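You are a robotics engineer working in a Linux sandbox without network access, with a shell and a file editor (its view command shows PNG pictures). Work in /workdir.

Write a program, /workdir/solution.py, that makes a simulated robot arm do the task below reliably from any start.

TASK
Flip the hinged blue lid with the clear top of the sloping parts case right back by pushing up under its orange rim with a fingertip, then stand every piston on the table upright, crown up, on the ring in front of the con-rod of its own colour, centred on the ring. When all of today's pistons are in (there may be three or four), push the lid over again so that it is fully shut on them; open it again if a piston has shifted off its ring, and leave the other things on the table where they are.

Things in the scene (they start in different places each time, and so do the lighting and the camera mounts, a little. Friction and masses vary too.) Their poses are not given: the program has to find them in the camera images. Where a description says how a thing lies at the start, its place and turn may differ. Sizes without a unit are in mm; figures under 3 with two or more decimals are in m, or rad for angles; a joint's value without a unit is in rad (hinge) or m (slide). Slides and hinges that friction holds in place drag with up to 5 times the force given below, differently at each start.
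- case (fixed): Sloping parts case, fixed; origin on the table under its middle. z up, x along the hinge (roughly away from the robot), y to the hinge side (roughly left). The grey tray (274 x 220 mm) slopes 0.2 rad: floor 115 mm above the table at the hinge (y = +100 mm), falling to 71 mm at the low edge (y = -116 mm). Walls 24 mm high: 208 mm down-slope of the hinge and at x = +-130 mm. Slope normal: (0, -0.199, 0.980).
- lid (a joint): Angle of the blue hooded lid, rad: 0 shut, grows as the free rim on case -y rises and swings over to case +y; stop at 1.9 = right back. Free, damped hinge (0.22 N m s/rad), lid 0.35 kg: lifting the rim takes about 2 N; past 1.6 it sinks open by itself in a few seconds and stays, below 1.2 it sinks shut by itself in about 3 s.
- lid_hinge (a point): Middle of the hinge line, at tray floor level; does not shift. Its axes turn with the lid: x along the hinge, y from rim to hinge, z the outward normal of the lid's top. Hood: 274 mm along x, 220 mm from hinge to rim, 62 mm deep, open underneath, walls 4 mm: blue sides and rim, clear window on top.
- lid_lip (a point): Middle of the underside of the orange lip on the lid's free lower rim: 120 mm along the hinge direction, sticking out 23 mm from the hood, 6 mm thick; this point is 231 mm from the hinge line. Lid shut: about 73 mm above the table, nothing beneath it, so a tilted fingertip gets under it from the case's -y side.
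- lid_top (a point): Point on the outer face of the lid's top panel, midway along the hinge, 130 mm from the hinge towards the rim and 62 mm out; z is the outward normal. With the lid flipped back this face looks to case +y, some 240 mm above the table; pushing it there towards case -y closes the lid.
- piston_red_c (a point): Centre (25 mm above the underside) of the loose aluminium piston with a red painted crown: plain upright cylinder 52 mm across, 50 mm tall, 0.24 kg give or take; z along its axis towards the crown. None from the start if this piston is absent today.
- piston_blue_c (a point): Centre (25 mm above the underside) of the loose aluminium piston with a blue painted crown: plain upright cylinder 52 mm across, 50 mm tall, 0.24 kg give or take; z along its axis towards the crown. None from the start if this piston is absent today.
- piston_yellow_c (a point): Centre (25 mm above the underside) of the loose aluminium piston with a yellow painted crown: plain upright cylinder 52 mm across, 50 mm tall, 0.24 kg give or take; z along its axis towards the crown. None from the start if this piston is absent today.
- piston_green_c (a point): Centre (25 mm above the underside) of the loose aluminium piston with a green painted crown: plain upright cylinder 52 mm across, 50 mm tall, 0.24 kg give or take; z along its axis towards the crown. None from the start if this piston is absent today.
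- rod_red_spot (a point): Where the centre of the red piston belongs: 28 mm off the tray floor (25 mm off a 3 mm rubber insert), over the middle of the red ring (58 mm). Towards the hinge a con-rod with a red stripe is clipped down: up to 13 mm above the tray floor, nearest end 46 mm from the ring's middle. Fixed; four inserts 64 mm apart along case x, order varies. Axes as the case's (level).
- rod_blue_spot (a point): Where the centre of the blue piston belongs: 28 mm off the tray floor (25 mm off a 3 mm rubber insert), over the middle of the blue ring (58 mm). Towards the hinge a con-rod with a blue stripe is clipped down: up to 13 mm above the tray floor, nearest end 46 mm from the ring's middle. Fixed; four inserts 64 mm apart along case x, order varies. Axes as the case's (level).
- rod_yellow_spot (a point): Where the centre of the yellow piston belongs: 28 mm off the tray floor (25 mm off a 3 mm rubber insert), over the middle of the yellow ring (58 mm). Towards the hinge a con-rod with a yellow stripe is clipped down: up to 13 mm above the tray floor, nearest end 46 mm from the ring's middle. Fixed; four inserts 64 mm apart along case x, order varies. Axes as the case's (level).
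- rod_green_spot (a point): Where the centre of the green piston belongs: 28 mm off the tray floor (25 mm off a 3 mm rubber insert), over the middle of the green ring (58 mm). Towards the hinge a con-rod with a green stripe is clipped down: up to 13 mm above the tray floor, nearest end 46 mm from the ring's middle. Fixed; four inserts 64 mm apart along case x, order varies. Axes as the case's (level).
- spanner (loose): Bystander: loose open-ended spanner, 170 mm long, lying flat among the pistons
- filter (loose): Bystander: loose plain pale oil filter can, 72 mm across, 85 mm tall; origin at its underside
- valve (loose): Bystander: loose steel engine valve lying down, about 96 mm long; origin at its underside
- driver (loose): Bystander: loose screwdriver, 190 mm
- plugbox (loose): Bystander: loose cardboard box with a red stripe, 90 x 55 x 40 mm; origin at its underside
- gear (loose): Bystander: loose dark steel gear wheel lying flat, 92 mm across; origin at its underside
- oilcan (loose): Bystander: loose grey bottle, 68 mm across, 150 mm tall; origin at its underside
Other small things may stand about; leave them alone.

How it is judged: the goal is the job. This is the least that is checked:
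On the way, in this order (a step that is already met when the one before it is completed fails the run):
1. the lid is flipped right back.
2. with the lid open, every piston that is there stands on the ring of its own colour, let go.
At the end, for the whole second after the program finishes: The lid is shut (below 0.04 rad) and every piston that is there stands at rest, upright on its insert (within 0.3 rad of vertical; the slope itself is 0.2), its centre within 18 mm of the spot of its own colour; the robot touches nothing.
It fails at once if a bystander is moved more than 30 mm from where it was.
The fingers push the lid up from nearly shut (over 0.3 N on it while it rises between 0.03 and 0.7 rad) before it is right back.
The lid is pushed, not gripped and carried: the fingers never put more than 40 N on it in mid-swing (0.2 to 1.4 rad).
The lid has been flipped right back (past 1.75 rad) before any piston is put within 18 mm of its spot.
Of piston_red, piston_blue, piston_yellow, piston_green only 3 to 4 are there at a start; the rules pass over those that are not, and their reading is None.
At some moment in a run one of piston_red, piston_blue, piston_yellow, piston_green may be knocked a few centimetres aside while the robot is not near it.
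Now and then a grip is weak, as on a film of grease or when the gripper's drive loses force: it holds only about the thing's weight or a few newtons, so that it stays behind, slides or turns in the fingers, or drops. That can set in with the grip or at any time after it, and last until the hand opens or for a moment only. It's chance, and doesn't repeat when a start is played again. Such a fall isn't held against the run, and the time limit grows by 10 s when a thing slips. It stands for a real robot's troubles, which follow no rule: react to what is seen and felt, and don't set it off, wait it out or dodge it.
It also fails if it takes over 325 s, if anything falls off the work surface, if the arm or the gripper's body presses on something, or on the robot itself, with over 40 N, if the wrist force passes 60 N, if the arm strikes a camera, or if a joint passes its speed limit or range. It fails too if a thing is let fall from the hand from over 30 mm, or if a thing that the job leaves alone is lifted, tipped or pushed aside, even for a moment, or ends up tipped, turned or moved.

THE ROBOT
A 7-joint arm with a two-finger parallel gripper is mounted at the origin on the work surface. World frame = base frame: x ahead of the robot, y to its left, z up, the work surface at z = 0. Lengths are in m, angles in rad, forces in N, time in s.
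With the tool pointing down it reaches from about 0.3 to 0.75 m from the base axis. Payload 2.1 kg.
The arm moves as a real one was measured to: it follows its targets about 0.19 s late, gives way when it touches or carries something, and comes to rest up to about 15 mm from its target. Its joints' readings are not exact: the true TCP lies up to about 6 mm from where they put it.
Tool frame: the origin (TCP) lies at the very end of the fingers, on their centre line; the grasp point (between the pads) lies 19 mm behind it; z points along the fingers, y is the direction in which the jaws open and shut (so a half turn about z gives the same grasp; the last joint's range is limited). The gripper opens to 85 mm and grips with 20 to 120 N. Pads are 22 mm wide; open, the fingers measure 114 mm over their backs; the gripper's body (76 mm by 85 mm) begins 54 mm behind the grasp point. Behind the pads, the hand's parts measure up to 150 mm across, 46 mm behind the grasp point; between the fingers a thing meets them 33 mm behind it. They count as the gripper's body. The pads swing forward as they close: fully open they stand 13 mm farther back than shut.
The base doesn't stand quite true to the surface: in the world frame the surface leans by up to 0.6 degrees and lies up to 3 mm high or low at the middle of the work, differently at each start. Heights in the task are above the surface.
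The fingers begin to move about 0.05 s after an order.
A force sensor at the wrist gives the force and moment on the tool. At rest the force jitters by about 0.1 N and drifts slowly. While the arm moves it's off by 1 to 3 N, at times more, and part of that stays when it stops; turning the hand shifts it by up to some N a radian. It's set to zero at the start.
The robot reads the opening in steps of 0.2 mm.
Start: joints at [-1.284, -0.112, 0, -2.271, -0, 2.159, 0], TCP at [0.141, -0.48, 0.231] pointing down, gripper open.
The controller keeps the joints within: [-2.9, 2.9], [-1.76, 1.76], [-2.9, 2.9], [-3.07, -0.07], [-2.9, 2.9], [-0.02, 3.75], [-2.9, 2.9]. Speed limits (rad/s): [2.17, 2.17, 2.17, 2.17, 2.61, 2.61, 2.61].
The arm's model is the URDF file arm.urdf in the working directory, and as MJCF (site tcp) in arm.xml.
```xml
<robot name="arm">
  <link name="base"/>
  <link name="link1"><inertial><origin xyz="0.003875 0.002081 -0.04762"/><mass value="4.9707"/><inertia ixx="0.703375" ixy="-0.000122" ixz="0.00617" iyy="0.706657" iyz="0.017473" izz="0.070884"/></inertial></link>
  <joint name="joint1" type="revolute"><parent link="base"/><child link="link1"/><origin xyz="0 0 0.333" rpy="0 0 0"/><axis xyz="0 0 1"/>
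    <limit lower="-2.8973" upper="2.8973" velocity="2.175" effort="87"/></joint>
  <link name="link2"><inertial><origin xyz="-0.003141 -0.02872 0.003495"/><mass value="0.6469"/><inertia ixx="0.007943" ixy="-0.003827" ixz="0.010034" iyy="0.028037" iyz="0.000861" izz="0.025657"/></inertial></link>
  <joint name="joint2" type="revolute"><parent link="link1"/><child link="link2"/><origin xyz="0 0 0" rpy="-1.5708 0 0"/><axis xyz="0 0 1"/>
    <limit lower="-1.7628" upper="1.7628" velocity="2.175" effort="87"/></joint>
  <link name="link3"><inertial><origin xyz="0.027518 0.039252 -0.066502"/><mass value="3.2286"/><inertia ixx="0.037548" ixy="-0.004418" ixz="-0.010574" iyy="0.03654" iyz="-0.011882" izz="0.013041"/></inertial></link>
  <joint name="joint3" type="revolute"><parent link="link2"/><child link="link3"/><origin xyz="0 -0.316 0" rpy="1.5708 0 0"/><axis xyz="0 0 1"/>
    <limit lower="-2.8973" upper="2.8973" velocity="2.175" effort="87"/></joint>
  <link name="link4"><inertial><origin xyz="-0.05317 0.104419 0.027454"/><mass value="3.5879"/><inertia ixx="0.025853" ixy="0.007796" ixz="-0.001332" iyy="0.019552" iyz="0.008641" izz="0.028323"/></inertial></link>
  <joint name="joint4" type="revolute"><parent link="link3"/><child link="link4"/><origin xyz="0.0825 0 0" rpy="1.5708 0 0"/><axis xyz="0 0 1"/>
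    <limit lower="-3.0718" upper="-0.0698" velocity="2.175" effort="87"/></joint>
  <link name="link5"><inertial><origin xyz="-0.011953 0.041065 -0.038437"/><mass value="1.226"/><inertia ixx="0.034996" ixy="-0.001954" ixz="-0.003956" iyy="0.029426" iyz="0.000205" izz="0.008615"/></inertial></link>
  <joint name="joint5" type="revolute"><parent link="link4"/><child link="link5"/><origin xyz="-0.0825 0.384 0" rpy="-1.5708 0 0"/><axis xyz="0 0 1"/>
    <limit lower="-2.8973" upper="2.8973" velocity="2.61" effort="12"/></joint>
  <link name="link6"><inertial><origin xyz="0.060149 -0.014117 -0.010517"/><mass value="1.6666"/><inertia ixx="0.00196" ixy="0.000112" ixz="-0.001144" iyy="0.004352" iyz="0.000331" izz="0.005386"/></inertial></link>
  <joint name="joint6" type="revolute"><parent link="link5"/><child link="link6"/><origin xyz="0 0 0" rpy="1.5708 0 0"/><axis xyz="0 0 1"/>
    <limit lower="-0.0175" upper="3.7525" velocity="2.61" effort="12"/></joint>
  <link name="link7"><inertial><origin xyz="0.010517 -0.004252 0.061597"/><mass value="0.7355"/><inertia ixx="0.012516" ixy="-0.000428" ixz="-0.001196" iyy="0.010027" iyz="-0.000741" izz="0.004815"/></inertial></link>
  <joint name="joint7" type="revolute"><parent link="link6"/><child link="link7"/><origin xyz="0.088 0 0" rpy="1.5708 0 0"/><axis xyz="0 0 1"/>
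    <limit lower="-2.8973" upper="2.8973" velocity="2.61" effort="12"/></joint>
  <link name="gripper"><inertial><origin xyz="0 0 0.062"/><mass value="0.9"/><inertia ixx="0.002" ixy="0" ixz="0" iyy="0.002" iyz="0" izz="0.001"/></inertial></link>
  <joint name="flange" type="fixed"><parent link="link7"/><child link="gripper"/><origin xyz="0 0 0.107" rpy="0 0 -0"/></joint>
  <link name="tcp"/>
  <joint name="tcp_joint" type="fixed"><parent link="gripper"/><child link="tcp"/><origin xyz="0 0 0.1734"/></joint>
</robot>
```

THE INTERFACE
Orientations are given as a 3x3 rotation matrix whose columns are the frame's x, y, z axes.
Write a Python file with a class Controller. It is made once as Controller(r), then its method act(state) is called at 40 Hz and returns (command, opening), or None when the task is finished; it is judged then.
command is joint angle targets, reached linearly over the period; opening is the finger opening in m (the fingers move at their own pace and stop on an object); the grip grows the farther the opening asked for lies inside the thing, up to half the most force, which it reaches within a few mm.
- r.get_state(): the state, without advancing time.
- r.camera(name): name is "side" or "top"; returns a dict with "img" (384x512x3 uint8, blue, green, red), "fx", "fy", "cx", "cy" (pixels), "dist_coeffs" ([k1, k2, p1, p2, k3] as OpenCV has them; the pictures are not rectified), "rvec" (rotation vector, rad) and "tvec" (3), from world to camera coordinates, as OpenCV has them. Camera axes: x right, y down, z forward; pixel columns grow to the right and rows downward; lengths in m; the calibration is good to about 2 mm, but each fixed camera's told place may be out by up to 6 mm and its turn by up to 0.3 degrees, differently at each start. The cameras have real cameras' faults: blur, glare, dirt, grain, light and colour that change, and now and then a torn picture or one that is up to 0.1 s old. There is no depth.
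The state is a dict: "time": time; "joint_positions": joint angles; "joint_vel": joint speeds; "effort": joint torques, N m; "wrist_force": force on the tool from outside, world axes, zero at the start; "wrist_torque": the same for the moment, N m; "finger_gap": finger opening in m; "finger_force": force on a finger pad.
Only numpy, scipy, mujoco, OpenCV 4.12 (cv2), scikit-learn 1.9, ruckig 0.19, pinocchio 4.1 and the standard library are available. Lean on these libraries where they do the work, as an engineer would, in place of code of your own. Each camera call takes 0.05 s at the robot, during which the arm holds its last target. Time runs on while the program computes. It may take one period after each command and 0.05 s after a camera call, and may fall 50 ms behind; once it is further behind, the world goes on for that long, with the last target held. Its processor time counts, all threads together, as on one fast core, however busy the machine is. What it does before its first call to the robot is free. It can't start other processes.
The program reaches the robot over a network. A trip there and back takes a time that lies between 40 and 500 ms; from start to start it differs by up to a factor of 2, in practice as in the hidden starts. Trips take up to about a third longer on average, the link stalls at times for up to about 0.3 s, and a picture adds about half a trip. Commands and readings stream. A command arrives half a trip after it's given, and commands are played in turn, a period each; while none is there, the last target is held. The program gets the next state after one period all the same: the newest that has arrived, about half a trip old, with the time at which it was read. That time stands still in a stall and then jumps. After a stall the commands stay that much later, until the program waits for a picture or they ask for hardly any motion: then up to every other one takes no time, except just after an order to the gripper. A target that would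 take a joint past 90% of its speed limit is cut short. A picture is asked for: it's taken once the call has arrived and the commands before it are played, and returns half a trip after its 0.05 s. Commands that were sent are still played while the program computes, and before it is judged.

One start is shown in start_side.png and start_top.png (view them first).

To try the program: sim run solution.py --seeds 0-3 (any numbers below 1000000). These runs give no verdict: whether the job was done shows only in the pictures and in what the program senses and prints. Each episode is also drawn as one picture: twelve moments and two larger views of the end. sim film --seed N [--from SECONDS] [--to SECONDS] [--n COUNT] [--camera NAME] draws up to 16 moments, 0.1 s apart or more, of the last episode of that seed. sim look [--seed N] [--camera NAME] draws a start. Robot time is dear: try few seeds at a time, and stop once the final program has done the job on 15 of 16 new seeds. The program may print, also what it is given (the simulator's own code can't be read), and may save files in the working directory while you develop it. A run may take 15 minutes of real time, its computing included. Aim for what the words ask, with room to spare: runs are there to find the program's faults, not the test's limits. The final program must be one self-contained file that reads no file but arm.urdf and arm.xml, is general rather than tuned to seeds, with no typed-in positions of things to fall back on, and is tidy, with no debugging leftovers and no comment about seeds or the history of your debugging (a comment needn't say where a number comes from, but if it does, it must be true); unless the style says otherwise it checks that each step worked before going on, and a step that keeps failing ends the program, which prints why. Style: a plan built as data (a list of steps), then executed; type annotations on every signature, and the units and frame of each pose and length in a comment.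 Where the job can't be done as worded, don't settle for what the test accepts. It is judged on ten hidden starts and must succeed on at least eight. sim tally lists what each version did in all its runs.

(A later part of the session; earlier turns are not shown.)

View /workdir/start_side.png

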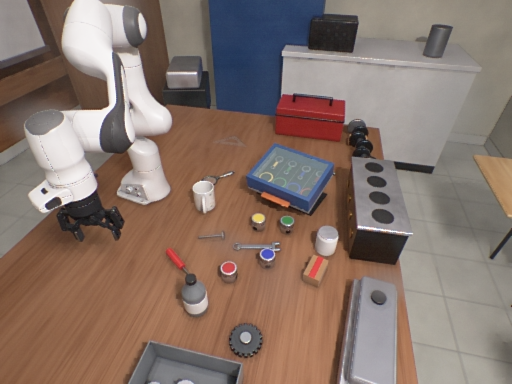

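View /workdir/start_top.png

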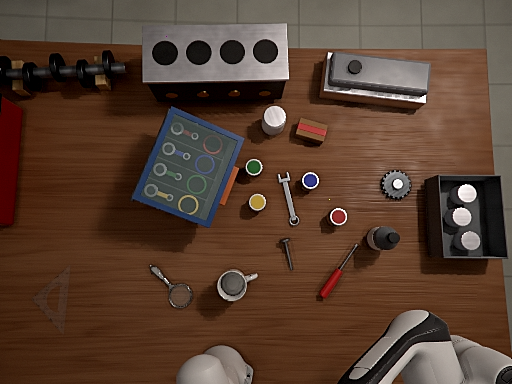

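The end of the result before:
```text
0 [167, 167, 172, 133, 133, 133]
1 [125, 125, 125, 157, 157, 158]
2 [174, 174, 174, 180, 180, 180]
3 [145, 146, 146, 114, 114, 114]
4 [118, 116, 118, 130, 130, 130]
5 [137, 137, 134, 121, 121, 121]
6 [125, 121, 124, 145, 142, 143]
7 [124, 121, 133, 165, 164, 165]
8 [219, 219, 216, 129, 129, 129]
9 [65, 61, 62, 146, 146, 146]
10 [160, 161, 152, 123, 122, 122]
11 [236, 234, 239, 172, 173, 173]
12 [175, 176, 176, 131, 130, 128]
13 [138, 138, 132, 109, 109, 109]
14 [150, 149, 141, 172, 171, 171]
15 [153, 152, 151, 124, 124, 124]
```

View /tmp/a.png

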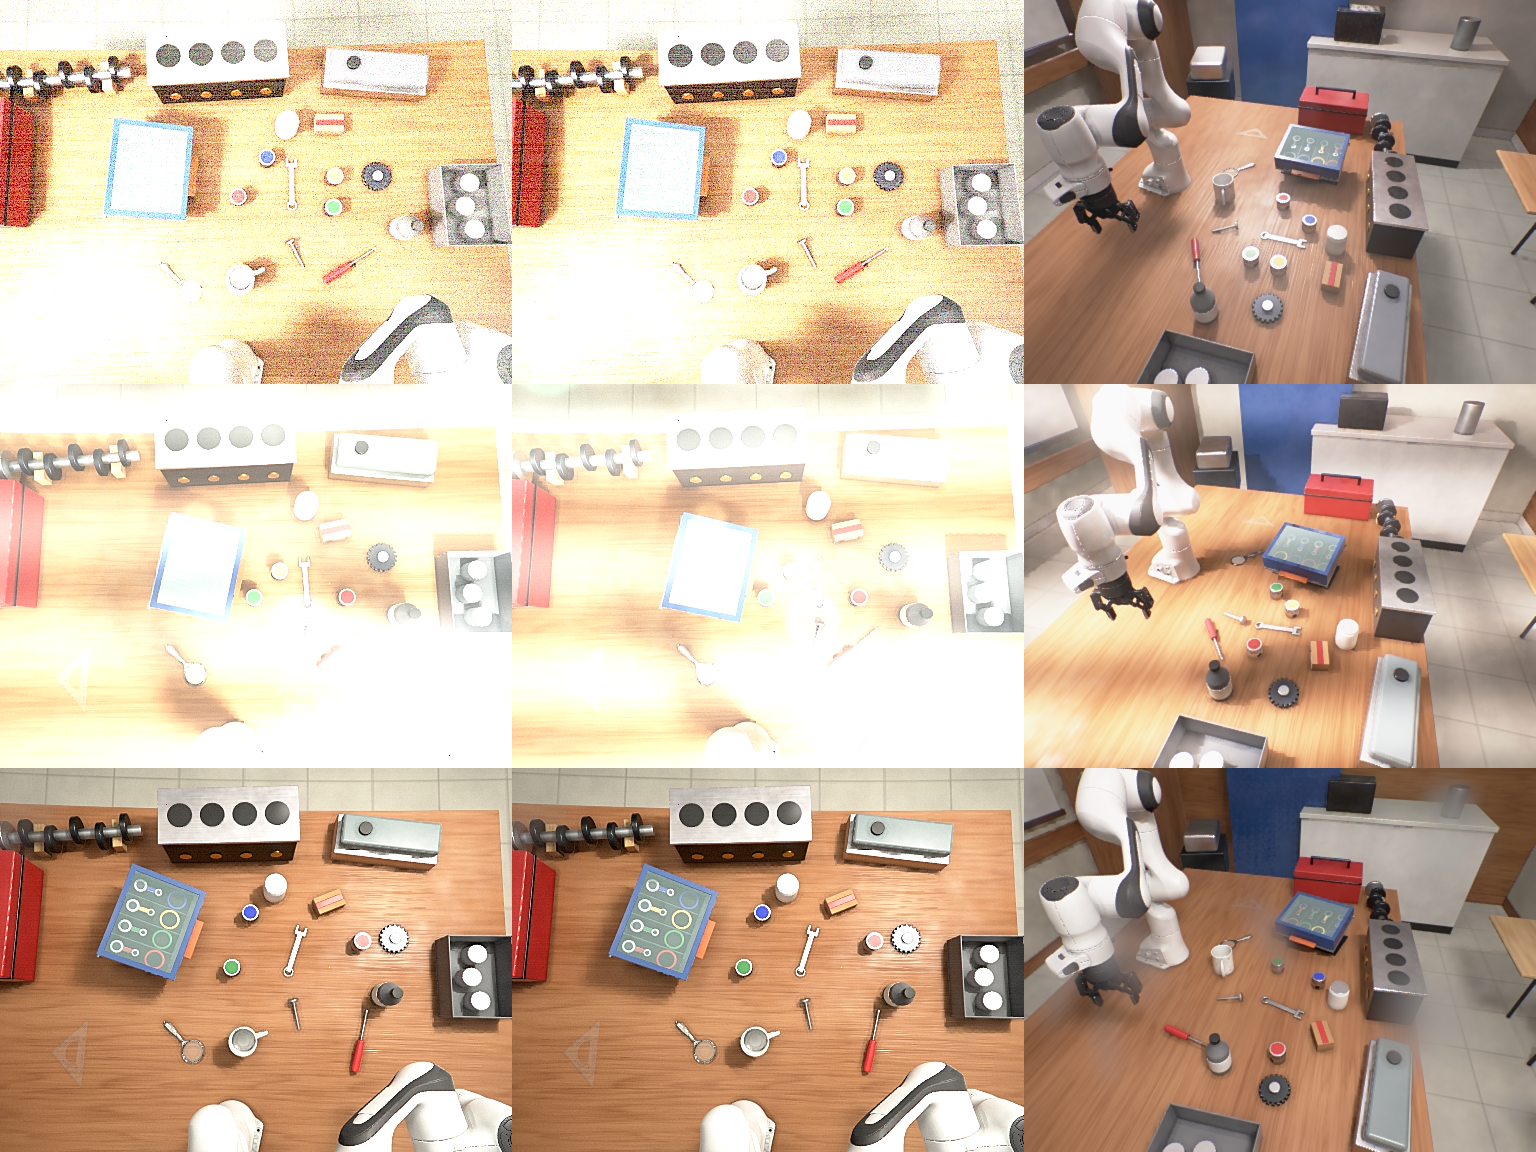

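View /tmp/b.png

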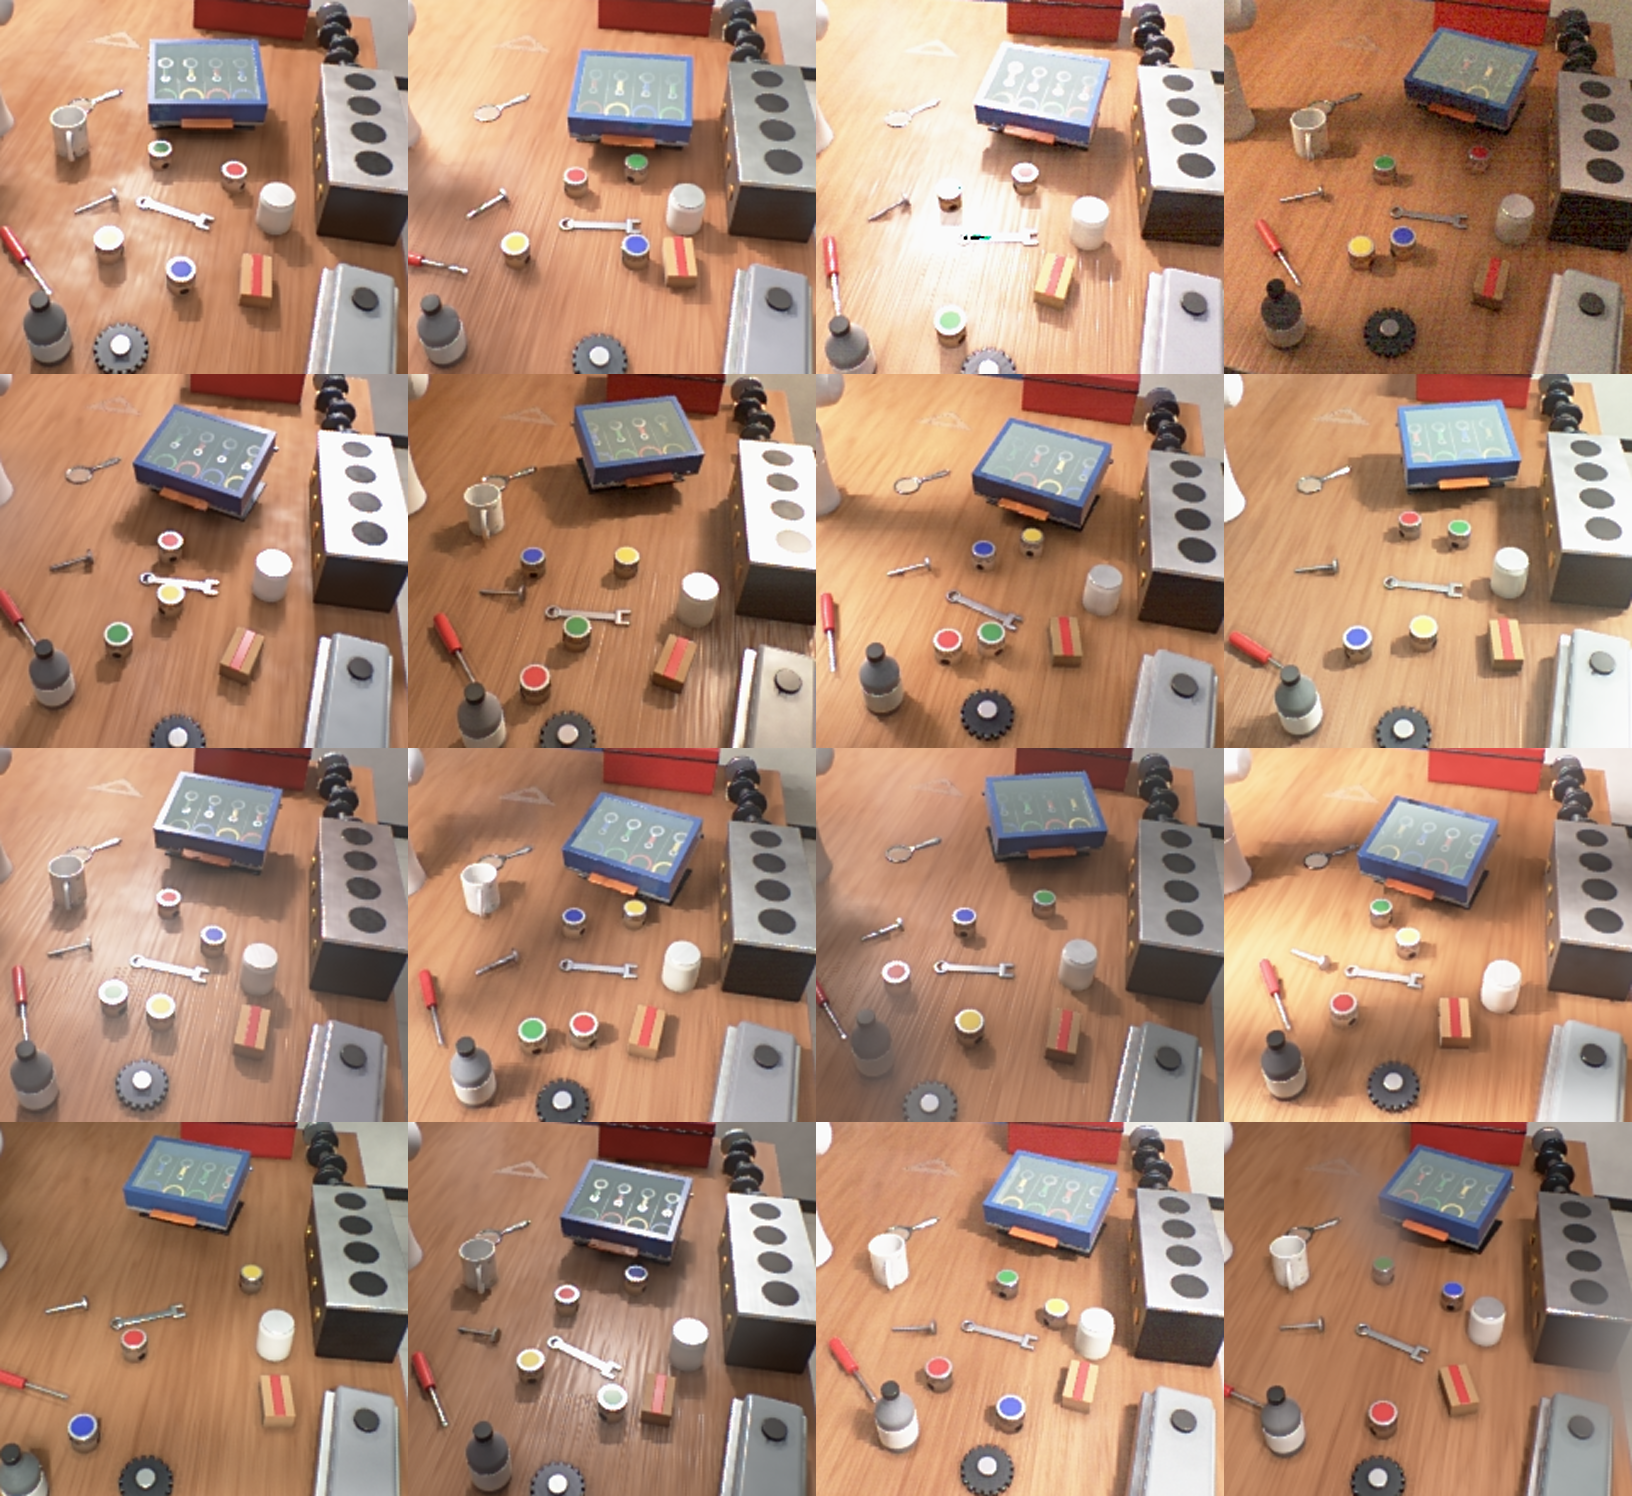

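```bash
cd /workdir/dev; cat > vis.py <<'E'
import cv2,numpy as np,pickle,itertools
from scipy.spatial.transform import Rotation as Rot
def load(i): return pickle.load(open(f'/workdir/dev/data/s{i}.pkl','rb'))
class View:
    def __init__(s,shots):
        c=shots[0]; s.img=np.median([k['img'] for k in shots],0).astype('f4')
        s.R=cv2.Rodrigues(np.asarray(c['rvec']))[0]; s.t=np.asarray(c['tvec']); s.c=c; s.eye=-s.R.T@s.t
    def px(s,P):
        p=P@s.R.T+s.t; x=p[...,0]/p[...,2]; y=p[...,1]/p[...,2]; k1,k2,p1,p2,k3=s.c['dist_coeffs']
        r=x*x+y*y; g=1+r*(k1+r*(k2+r*k3))
        return np.stack([(x*g+2*p1*x*y+p2*(r+2*x*x))*s.c['fx']+s.c['cx'],(y*g+p1*(r+2*y*y)+2*p2*x*y)*s.c['fy']+s.c['cy']],-1).astype('f4')
    def sample(s,P,img=None,uv=None):
        return cv2.remap(s.img if img is None else img,s.px(P) if uv is None else uv,None,cv2.INTER_LINEAR,borderMode=cv2.BORDER_REPLICATE)
def lid2case(p,a=0):
    return Rot.from_rotvec([.2-a,0,0]).apply(p)+[0,.1,.115]
def world(p,poses):
    poses=np.atleast_2d(poses);c,s=np.cos(poses[:,2:3]),np.sin(poses[:,2:3])
    return np.stack([c*p[:,0]-s*p[:,1]+poses[:,0:1],s*p[:,0]+c*p[:,1]+poses[:,1:2],p[:,2]+0*c],-1)
def rect(inset,h,n=12):
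    x=.137-inset;y0=-.22+inset;y1=-inset;t=(np.arange(n)+.5)/n
    xs=-.11+.22*t;ys=-.195+.17*t
    return np.array([(a,y0,h) for a in xs]+[(a,y1,h) for a in xs]+[(-x,b,h) for b in ys]+[(x,b,h) for b in ys])
def coarse(vs):
    on,inn,out=[lid2case(rect(i,.062,6)) for i in (.006,.04,-.06)]
    F=[cv2.GaussianBlur(v.img[...,0]-.5*(v.img[...,1]+v.img[...,2]),(0,0),1.2) for v in vs]
    def sc(G):
        t=0
        for v,f in zip(vs,F):
            a,b,c=[v.sample(world(p,G),f) for p in (on,inn,out)]
            t=t+np.tanh((a-np.maximum(b,c))/30).mean(1)
        return t
    G=np.array(list(itertools.product(np.arange(.3,.8,.015),np.arange(-.1,.55,.015),np.arange(-.7,.71,.1))))
    s=sc(G);p=G[s.argmax()]
    for st in (.005,.002):
        G=p+np.array(list(itertools.product(range(-3,4),repeat=3)))*[st,st,st*7];s=sc(G);p=G[s.argmax()]
    return p,s.max()
if __name__=='__main__':
    import time;o=[];o2=[]
    for i in range(16):
        d=load(i);vs=[View(d['top']),View(d['side'])];t=time.time();p,s=coarse(vs);print(i,p.round(3),s,coarse(vs[:1]),coarse(vs[1:]),round(time.time()-t,2))
        X,Y=np.meshgrid(np.arange(-.18,.18,.001),np.arange(.04,-.28,-.001))
        for h,L in ((.062,o),(.003,o2)):
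            P=world(lid2case(np.stack([X.ravel(),Y.ravel(),X.ravel()*0+h],-1)),p).reshape(*X.shape,3)
            L.append(vs[0].sample(P))
    cv2.imwrite('/tmp/a.png',np.vstack([np.hstack(o[4*j:4*j+4]) for j in range(4)]))
    cv2.imwrite('/tmp/b.png',cv2.resize(np.hstack([np.mean(o,0),np.mean(o2,0)]),None,fx=2,fy=2))
E
python vis.py
```

View /tmp/a.png

View /tmp/b.png

```text
0 [0.535 0.165 0.221] 1.5757715 (array([0.538, 0.167, 0.228]), np.float32(0.9805951)) (array([0.533, 0.164, 0.23 ]), np.float32(0.6356539)) 6.2
1 [0.59  0.125 0.051] 1.2296824 (array([0.583, 0.127, 0.049]), np.float32(0.9840891)) (array([0.595, 0.105, 0.049]), np.float32(0.8730473)) 0.98
2 [ 0.587  0.15  -0.165] 1.321901 (array([ 0.59 ,  0.153, -0.165]), np.float32(0.98648626)) (array([ 0.585,  0.14 , -0.149]), np.float32(0.41236058)) 0.79
3 [ 0.602  0.228 -0.235] 1.6803352 (array([ 0.602,  0.23 , -0.235]), np.float32(0.97035027)) (array([ 0.6  ,  0.222, -0.249]), np.float32(0.765399)) 0.79
4 [ 0.56   0.127 -0.279] 1.5315777 (array([ 0.558,  0.13 , -0.265]), np.float32(0.9696193)) (array([ 0.56 ,  0.123, -0.3  ]), np.float32(0.59516644)) 0.68
5 [0.555 0.242 0.449] 1.7073357 (array([0.555, 0.245, 0.451]), np.float32(0.98700094)) (array([0.558, 0.232, 0.444]), np.float32(0.82650024)) 0.77
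6 [ 0.573  0.15  -0.2  ] 1.6169634 (array([ 0.57 ,  0.148, -0.2  ]), np.float32(0.9381463)) (array([ 0.577,  0.15 , -0.214]), np.float32(0.7716977)) 1.06
7 [0.58  0.222 0.286] 1.8740844 (array([0.582, 0.222, 0.286]), np.float32(0.96873254)) (array([0.58 , 0.225, 0.286]), np.float32(0.91323066)) 0.65
8 [ 0.568  0.235 -0.086] 1.0130203 (array([ 0.573,  0.237, -0.091]), np.float32(0.87306565)) (array([ 0.563,  0.225, -0.105]), np.float32(0.42065153)) 0.71
9 [ 0.593  0.142 -0.265] 1.3307302 (array([ 0.593,  0.145, -0.265]), np.float32(0.81363934)) (array([ 0.593,  0.128, -0.281]), np.float32(0.70946264)) 4.23
10 [0.562 0.268 0.4  ] 1.7663672 (array([0.567, 0.265, 0.4  ]), np.float32(0.99456996)) (array([0.558, 0.273, 0.4  ]), np.float32(0.80770797)) 0.62
11 [ 0.52   0.11  -0.214] 1.1139657 (array([ 0.467,  0.123, -0.2  ]), np.float32(0.3615258)) (array([ 0.525,  0.105, -0.2  ]), np.float32(0.7731661)) 0.8
12 [ 0.497  0.283 -0.2  ] 1.5049369 (array([ 0.5  ,  0.287, -0.2  ]), np.float32(0.97578305)) (array([ 0.495,  0.27 , -0.2  ]), np.float32(0.6790636)) 0.67
13 [ 0.578  0.193 -0.158] 1.1085677 (array([ 0.582,  0.197, -0.13 ]), np.float32(0.9004445)) (array([ 0.573,  0.181, -0.17 ]), np.float32(0.41684675)) 0.68
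14 [ 0.607  0.22  -0.235] 1.4259105 (array([ 0.603,  0.223, -0.235]), np.float32(0.98197526)) (array([ 0.607,  0.2  , -0.249]), np.float32(0.8978462)) 0.68
15 [ 0.588  0.245 -0.321] 1.5768327 (array([ 0.587,  0.248, -0.314]), np.float32(0.9635067)) (array([ 0.588,  0.233, -0.335]), np.float32(0.7436485)) 0.65
[ WARN:0@23.425] global loadsave.cpp:1063 imwrite_ Unsupported depth image for selected encoder is fallbacked to CV_8U.
```

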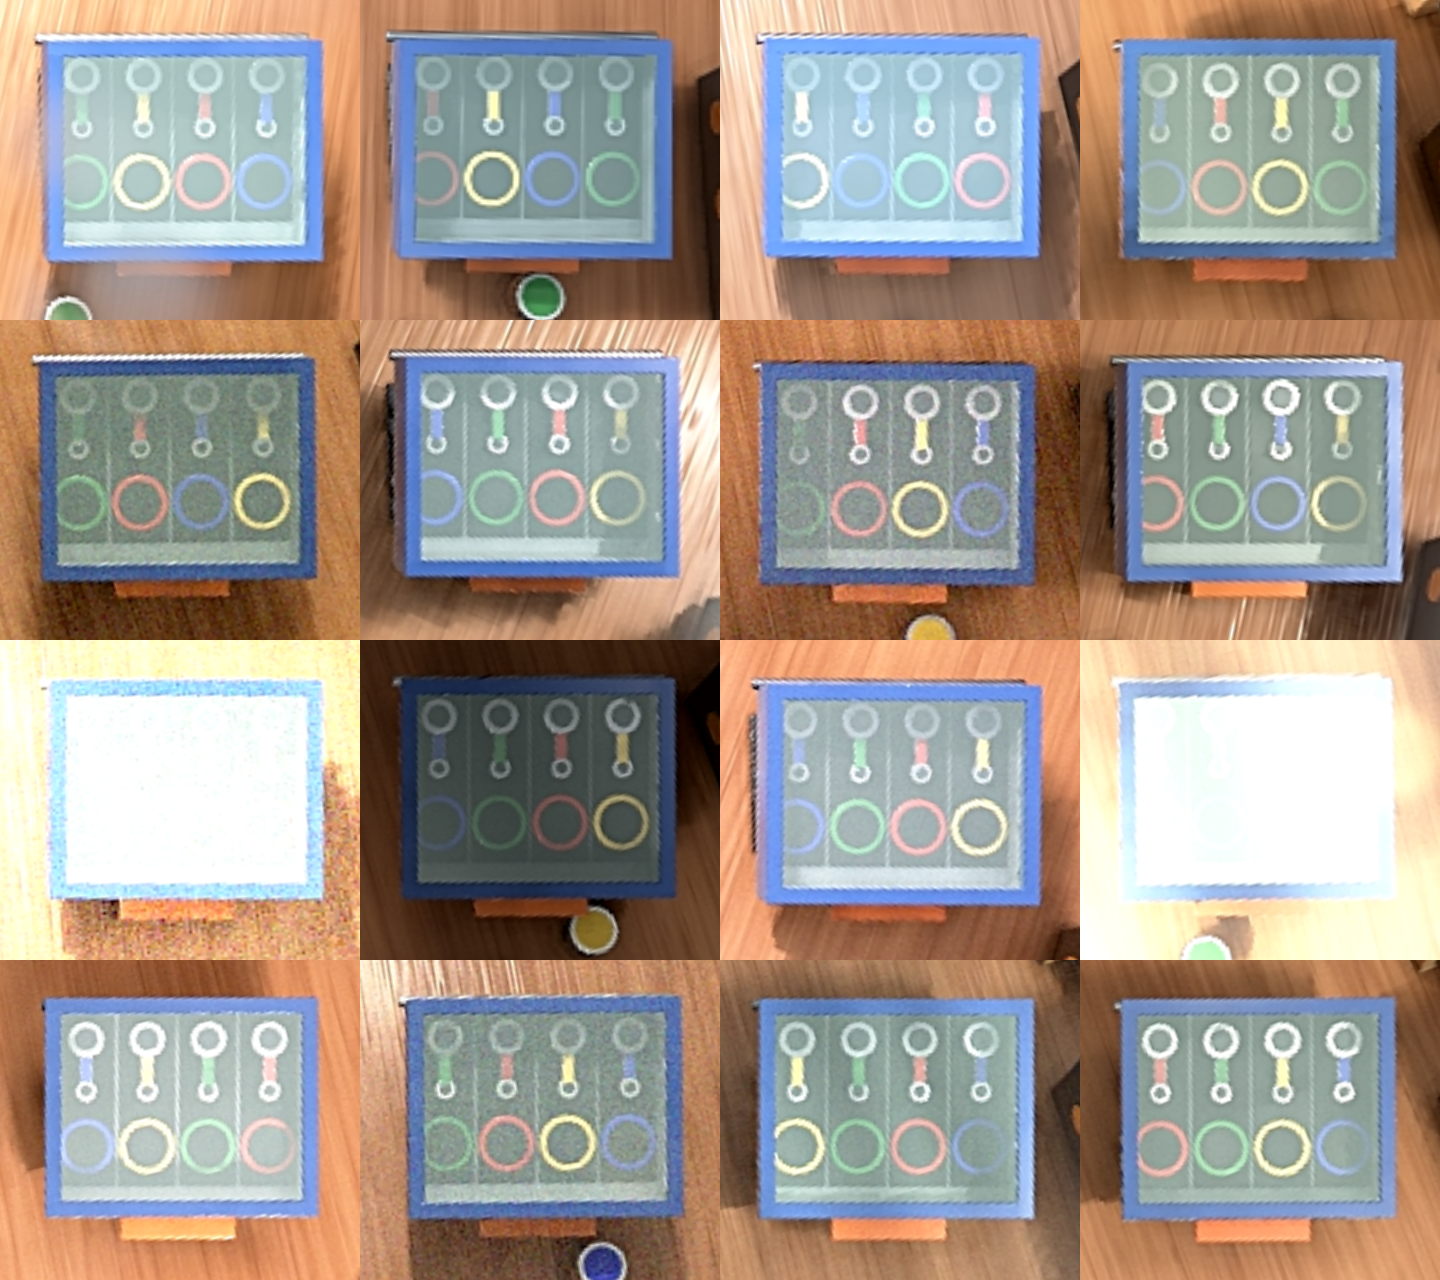

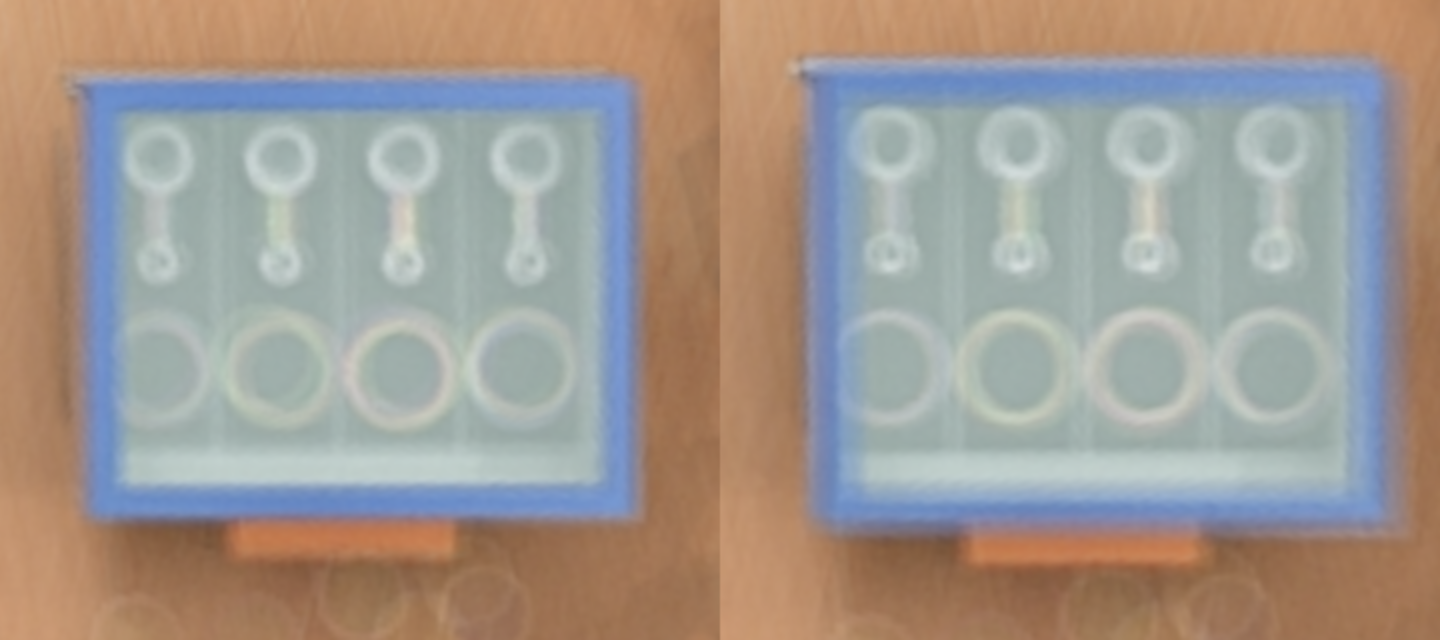

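```bash
cd /workdir/dev; cat > vis2.py <<'E'
from vis import *
HUE={'red':(-.45,-.55,1),'blue':(1,-.35,-.65),'yellow':(-1,.45,.55),'green':(-.35,1,-.65)}
U=np.array(list(HUE.values()));U=(U/np.linalg.norm(U,axis=1,keepdims=True)).astype('f4')
RES=.002
def crown_maps(o):
    o=cv2.GaussianBlur(o,(0,0),.6); soft=cv2.GaussianBlur(o,(0,0),1.3)
    h,w=o.shape[:2]
    def sh(im,r,a): return cv2.warpAffine(im,np.array([[1,0,r*np.cos(a)/RES],[0,1,r*np.sin(a)/RES]]),(w,h),flags=cv2.INTER_LINEAR|cv2.WARP_INVERSE_MAP,borderMode=cv2.BORDER_REPLICATE)
    ch=o@U.T; chs=soft@U.T; wh=o.min(2)
    D=[];W=[];Ww=[]
    for a in np.arange(12)*np.pi/6:
        D.append(np.minimum(sh(chs,.014,a),chs)-np.maximum(sh(ch,.0235,a),0))
        r=sh(wh,.023,a); W.append(np.minimum(r-sh(wh,.014,a),r-sh(wh,.030,a)))
    D=np.array(D);W=np.array(W)
    f=lambda X:X.mean(0)-X.std(0)
    return f(D),f(W)
X,Y=np.meshgrid(np.arange(.8,.25,-RES),np.arange(.3,-.5,-RES),indexing='ij')
P=np.stack([X,Y,X*0+.05],-1)
if __name__=='__main__':
  out=[]
  for i in range(16):
    d=load(i);vs=[View(d['top']),View(d['side'])]
    print(i)
    M=[crown_maps(v.sample(P)) for v in vs]
    for c,n in enumerate(HUE):
        S=[np.sqrt(np.maximum(D[...,c],0)*(np.maximum(W,0)+3)) for D,W in M]
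        T=sum(cv2.dilate(s,np.ones((7,7))) for s in S)
        txt=f'  {n:7s}'
        for k in range(2):
            a,b=np.unravel_index(T.argmax(),T.shape);txt+=f' | {X[a,b]:.3f} {Y[a,b]:+.3f} T{T[a,b]:4.0f}'
            q=[]
            for s,(D,W) in zip(S,M):
                a0,b0=max(a-6,0),max(b-6,0);w=s[a0:a+7,b0:b+7];u,v=np.unravel_index(w.argmax(),w.shape);u+=a0;v+=b0;q.append((u,v))
                txt+=f' D{D[u,v,c]:4.0f} W{W[u,v]:4.0f}'
            if k==0: txt+=f' d={(q[0][0]-q[1][0])*2:3d},{(q[0][1]-q[1][1])*2:3d}'
            cv2.circle(T,(int(b),int(a)),15,0,-1)
        print(txt)
E
python vis2.py
```

```text
0
  red     | 0.648 -0.068 T 188 D 100 W 124 D  57 W  95 d= -8,  2 | 0.438 -0.310 T  47 D  23 W  67 D   3 W  10
  blue    | 0.586 -0.350 T 179 D 107 W 131 D  45 W  73 d= -6,  0 | 0.594 +0.144 T   6 D  11 W -18 D -23 W -15
  yellow  | 0.648 -0.068 T 131 D  52 W 124 D  25 W  95 d= -8,  2 | 0.438 -0.310 T  76 D  63 W  67 D   7 W  10
  green   | 0.474 -0.034 T  76 D  24 W  79 D  14 W  68 d= -6,  2 | 0.438 -0.310 T  47 D  24 W  67 D   3 W  10
1
  red     | 0.498 -0.110 T 154 D 101 W 113 D  42 W  48 d=  8,-12 | 0.420 -0.310 T 103 D  48 W  92 D  19 W  62
  blue    | 0.648 -0.274 T 168 D  97 W 120 D  71 W  50 d=  8,-16 | 0.564 +0.092 T  11 D  12 W -46 D   8 W -40
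  yellow  | 0.420 -0.310 T 144 D  84 W  92 D  46 W  62 d=  8,-10 | 0.498 -0.110 T 103 D  52 W 113 D  16 W  39
  green   | 0.420 -0.310 T  71 D  17 W  92 D  14 W  62 d=  8,-10 | 0.622 -0.044 T  56 D  29 W  70 D  29 W   6
2
  red     | 0.578 -0.068 T 113 D  93 W 104 D   9 W  16 d= -2,  2 | 0.668 -0.304 T   7 D   8 W -20 D   2 W  -9
  blue    | 0.426 -0.144 T 101 D 104 W  95 D  -6 W  -2 d= 18, 18 | 0.696 +0.108 T  10 D  18 W -30 D   3 W -31
  yellow  | 0.578 -0.068 T  77 D  44 W 104 D   4 W  16 d= -2,  2 | 0.500 -0.448 T  51 D  12 W 102 D  12 W  18
  green   | 0.500 -0.450 T 103 D  65 W 102 D  24 W  15 d=  2, -4 | 0.696 +0.106 T   6 D  13 W -30 D -20 W -11
3
  red     | 0.660 +0.008 T 110 D  73 W 114 D  28 W   9 d=  0, -4 | 0.474 -0.322 T  65 D  27 W  89 D  10 W  18
  blue    | 0.546 -0.278 T 145 D  86 W 109 D  50 W  42 d= -2, -4 | 0.436 +0.266 T   4 D -69 W -30 D   5 W -14
  yellow  | 0.472 -0.322 T 113 D  74 W  89 D  40 W  20 d= -2, -4 | 0.658 +0.008 T  76 D  36 W 114 D  11 W   8
  green   | 0.454 -0.078 T 106 D  62 W 122 D  26 W   9 d= -2,  0 | 0.472 -0.322 T  66 D  29 W  89 D  10 W  20
4
  red     | 0.520 -0.104 T 158 D  93 W  95 D  47 W  78 d=  2,  4 | 0.552 -0.250 T  61 D  35 W  39 D  25 W  17
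  blue    | 0.388 +0.162 T   5 D -73 W -29 D   8 W -27 d=-18,-18 | 0.560 +0.114 T   4 D -17 W -25 D   6 W -25
  yellow  | 0.520 -0.104 T 110 D  47 W  95 D  21 W  78 d=  2,  4 | 0.552 -0.250 T  87 D  76 W  39 D  44 W  17
  green   | 0.476 -0.364 T 115 D  46 W  81 D  33 W  84 d=  4,  2 | 0.552 -0.250 T  44 D  22 W  39 D   9 W  18
5
  red     | 0.492 -0.432 T 168 D  99 W 118 D  55 W  59 d=  4,  2 | 0.600 -0.108 T  71 D  32 W  80 D  11 W  30
  blue    | 0.406 -0.154 T 168 D 106 W 126 D  50 W  48 d=  6, -4 | 0.468 +0.200 T   7 D   4 W -28 D   5 W -26
  yellow  | 0.600 -0.108 T 116 D  79 W  80 D  36 W  30 d=  4, -2 | 0.492 -0.432 T 115 D  51 W 118 D  22 W  59
  green   | 0.538 -0.310 T 100 D  53 W  96 D  31 W  22 d=  4,  0 | 0.602 -0.108 T  72 D  32 W  79 D  13 W  30
6
  red     | 0.486 -0.356 T 184 D  99 W 124 D  65 W  77 d=  4,  8 | 0.584 -0.028 T  58 D  42 W  55 D  22 W -27
  blue    | 0.488 -0.100 T 140 D  73 W 118 D  51 W  40 d=  6,  8 | 0.594 +0.144 T   5 D  -7 W -57 D   8 W -25
  yellow  | 0.486 -0.356 T 128 D  53 W 124 D  27 W  77 d=  4,  8 | 0.584 -0.028 T  75 D  70 W  55 D  41 W -24
  green   | 0.560 -0.318 T 116 D  42 W 110 D  37 W  57 d=  4,  8 | 0.584 -0.028 T  21 D   5 W  55 D   8 W -27
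7
  red     | 0.510 -0.014 T 154 D 106 W 128 D  39 W  32 d= -4,  4 | 0.588 -0.316 T  70 D  33 W  77 D   9 W  35
  blue    | 0.472 -0.362 T 188 D  95 W 127 D  73 W  78 d= -2,  2 | 0.478 +0.204 T   8 D   3 W -15 D   8 W -38
  yellow  | 0.588 -0.316 T 113 D  77 W  77 D  31 W  35 d= -4,  2 | 0.510 -0.014 T 109 D  57 W 128 D  15 W  32
  green   | 0.628 -0.026 T 117 D  51 W 121 D  38 W  35 d= -4,  4 | 0.588 -0.316 T  71 D  28 W  77 D  15 W  35
8
  red     | 0.496 -0.020 T  90 D  49 W  58 D  29 W  40 d=-12,  0 | 0.556 -0.320 T  41 D   7 W  29 D  15 W  44
  blue    | 0.618 -0.114 T 112 D  60 W  60 D  37 W  65 d=-10, -2 | 0.640 +0.226 T   4 D  -1 W  -2 D   6 W -21
  yellow  | 0.496 -0.020 T  65 D  29 W  58 D  13 W  40 d=-12,  0 | 0.556 -0.320 T  65 D  22 W  29 D  32 W  44
  green   | 0.458 -0.312 T  63 D  47 W  59 D   4 W  18 d=-10, -2 | 0.556 -0.322 T  36 D  10 W  28 D   7 W  44
9
  red     | 0.578 -0.354 T 150 D  57 W  81 D  70 W  90 d= -2,  0 | 0.626 -0.020 T  41 D  14 W  48 D  15 W  10
  blue    | 0.494 -0.076 T 125 D  48 W  99 D  51 W  54 d=  0, -2 | 0.684 +0.088 T   6 D   2 W -26 D   5 W -27
  yellow  | 0.578 -0.354 T 103 D  28 W  81 D  32 W  90 d= -2,  0 | 0.626 -0.020 T  63 D  33 W  48 D  36 W  10
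  green   | 0.490 -0.388 T 117 D  34 W  94 D  45 W  77 d=  0,  0 | 0.626 -0.020 T  26 D   4 W  48 D   9 W  10
10
  red     | 0.372 -0.286 T 164 D  98 W 126 D  30 W  83 d= -6,  8 | 0.546 -0.358 T  82 D  24 W  73 D  23 W  65
  blue    | 0.460 -0.094 T 164 D 104 W 101 D  53 W  66 d= -8, 10 | 0.440 +0.300 T  10 D  10 W -39 D   5 W  -4
  yellow  | 0.546 -0.358 T 127 D  73 W  73 D  41 W  65 d= -6,  6 | 0.374 -0.286 T 113 D  50 W 126 D  14 W  69
  green   | 0.622 +0.014 T 106 D  62 W 101 D  23 W  25 d= -6,  8 | 0.546 -0.358 T  67 D  29 W  73 D   6 W  65
11
  red     | 0.440 -0.338 T 109 D  57 W  66 D  54 W  37 d=  6,  2 | 0.522 -0.134 T  18 D   3 W  15 D   4 W  23
  blue    | 0.350 +0.130 T   5 D -49 W -20 D   8 W -31 d=-18,-18 | 0.622 +0.078 T   5 D  -0 W   0 D   7 W -18
  yellow  | 0.440 -0.336 T  74 D  33 W  63 D  18 W  37 d=  6,  0 | 0.522 -0.134 T  36 D  10 W  15 D  18 W  23
  green   | 0.440 -0.054 T  80 D  34 W  41 D  36 W  44 d=  8,  0 | 0.522 -0.134 T  24 D   5 W  15 D   9 W  23
12
  red     | 0.460 -0.218 T 141 D  81 W 105 D  52 W  39 d= -4,  0 | 0.684 +0.018 T  52 D  26 W  80 D  12 W -17
  blue    | 0.416 -0.432 T 104 D  19 W  28 D  78 W  78 d= -2, -2 | 0.602 +0.300 T   4 D  -3 W -60 D   4 W  -9
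  yellow  | 0.460 -0.218 T  98 D  44 W 105 D  20 W  39 d= -4,  0 | 0.684 +0.020 T  84 D  65 W  80 D  35 W  -6
  green   | 0.684 +0.020 T  52 D  25 W  80 D  14 W  -6 d= -4,  2 | 0.602 +0.240 T   5 D   8 W -23 D  -7 W -17
13
  red     | 0.478 -0.080 T 166 D  97 W 116 D  39 W  84 d=-12, -2 | 0.448 -0.278 T 109 D  45 W  83 D  26 W  82
  blue    | 0.622 +0.020 T 105 D  49 W 111 D  16 W  54 d=-12, -4 | 0.558 +0.174 T   5 D   0 W -24 D   4 W -15
  yellow  | 0.448 -0.278 T 146 D  83 W  83 D  46 W  82 d=-12, -2 | 0.478 -0.080 T 116 D  51 W 116 D  17 W  84
  green   | 0.622 -0.336 T  89 D  45 W 122 D   6 W  29 d=-10, -6 | 0.448 -0.278 T  64 D  19 W  83 D   7 W  82
14
  red     | 0.456 -0.316 T 142 D  94 W 110 D  44 W  31 d=  0, -8 | 0.662 -0.110 T  53 D  28 W  72 D   3 W  17
  blue    | 0.608 -0.376 T 168 D  76 W 100 D  74 W  82 d=  0, -6 | 0.628 +0.188 T   8 D   4 W -18 D   7 W -21
  yellow  | 0.456 -0.318 T 102 D  56 W 110 D  18 W  26 d=  2,-10 | 0.662 -0.108 T  94 D  67 W  72 D  23 W  21
  green   | 0.540 -0.036 T 110 D  54 W 105 D  39 W  27 d=  2,-14 | 0.662 -0.108 T  61 D  24 W  72 D  15 W  21
15
  red     | 0.562 -0.388 T  99 D  36 W  55 D  57 W  46 d=  0, -6 | 0.518 +0.150 T   8 D   8 W -30 D   8 W -30
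  blue    | 0.646 -0.040 T 155 D 100 W 131 D  62 W  23 d=  0, -4 | 0.696 +0.274 T   6 D   1 W -43 D   6 W -12
  yellow  | 0.562 -0.388 T  71 D  24 W  55 D  24 W  46 d=  0, -6 | 0.474 +0.016 T  42 D  16 W 106 D  -7 W  -3
  green   | 0.474 +0.012 T  88 D  57 W 106 D  14 W   2 d=  0, -4 | 0.494 +0.254 T   6 D  11 W -21 D  -5 W -12
```

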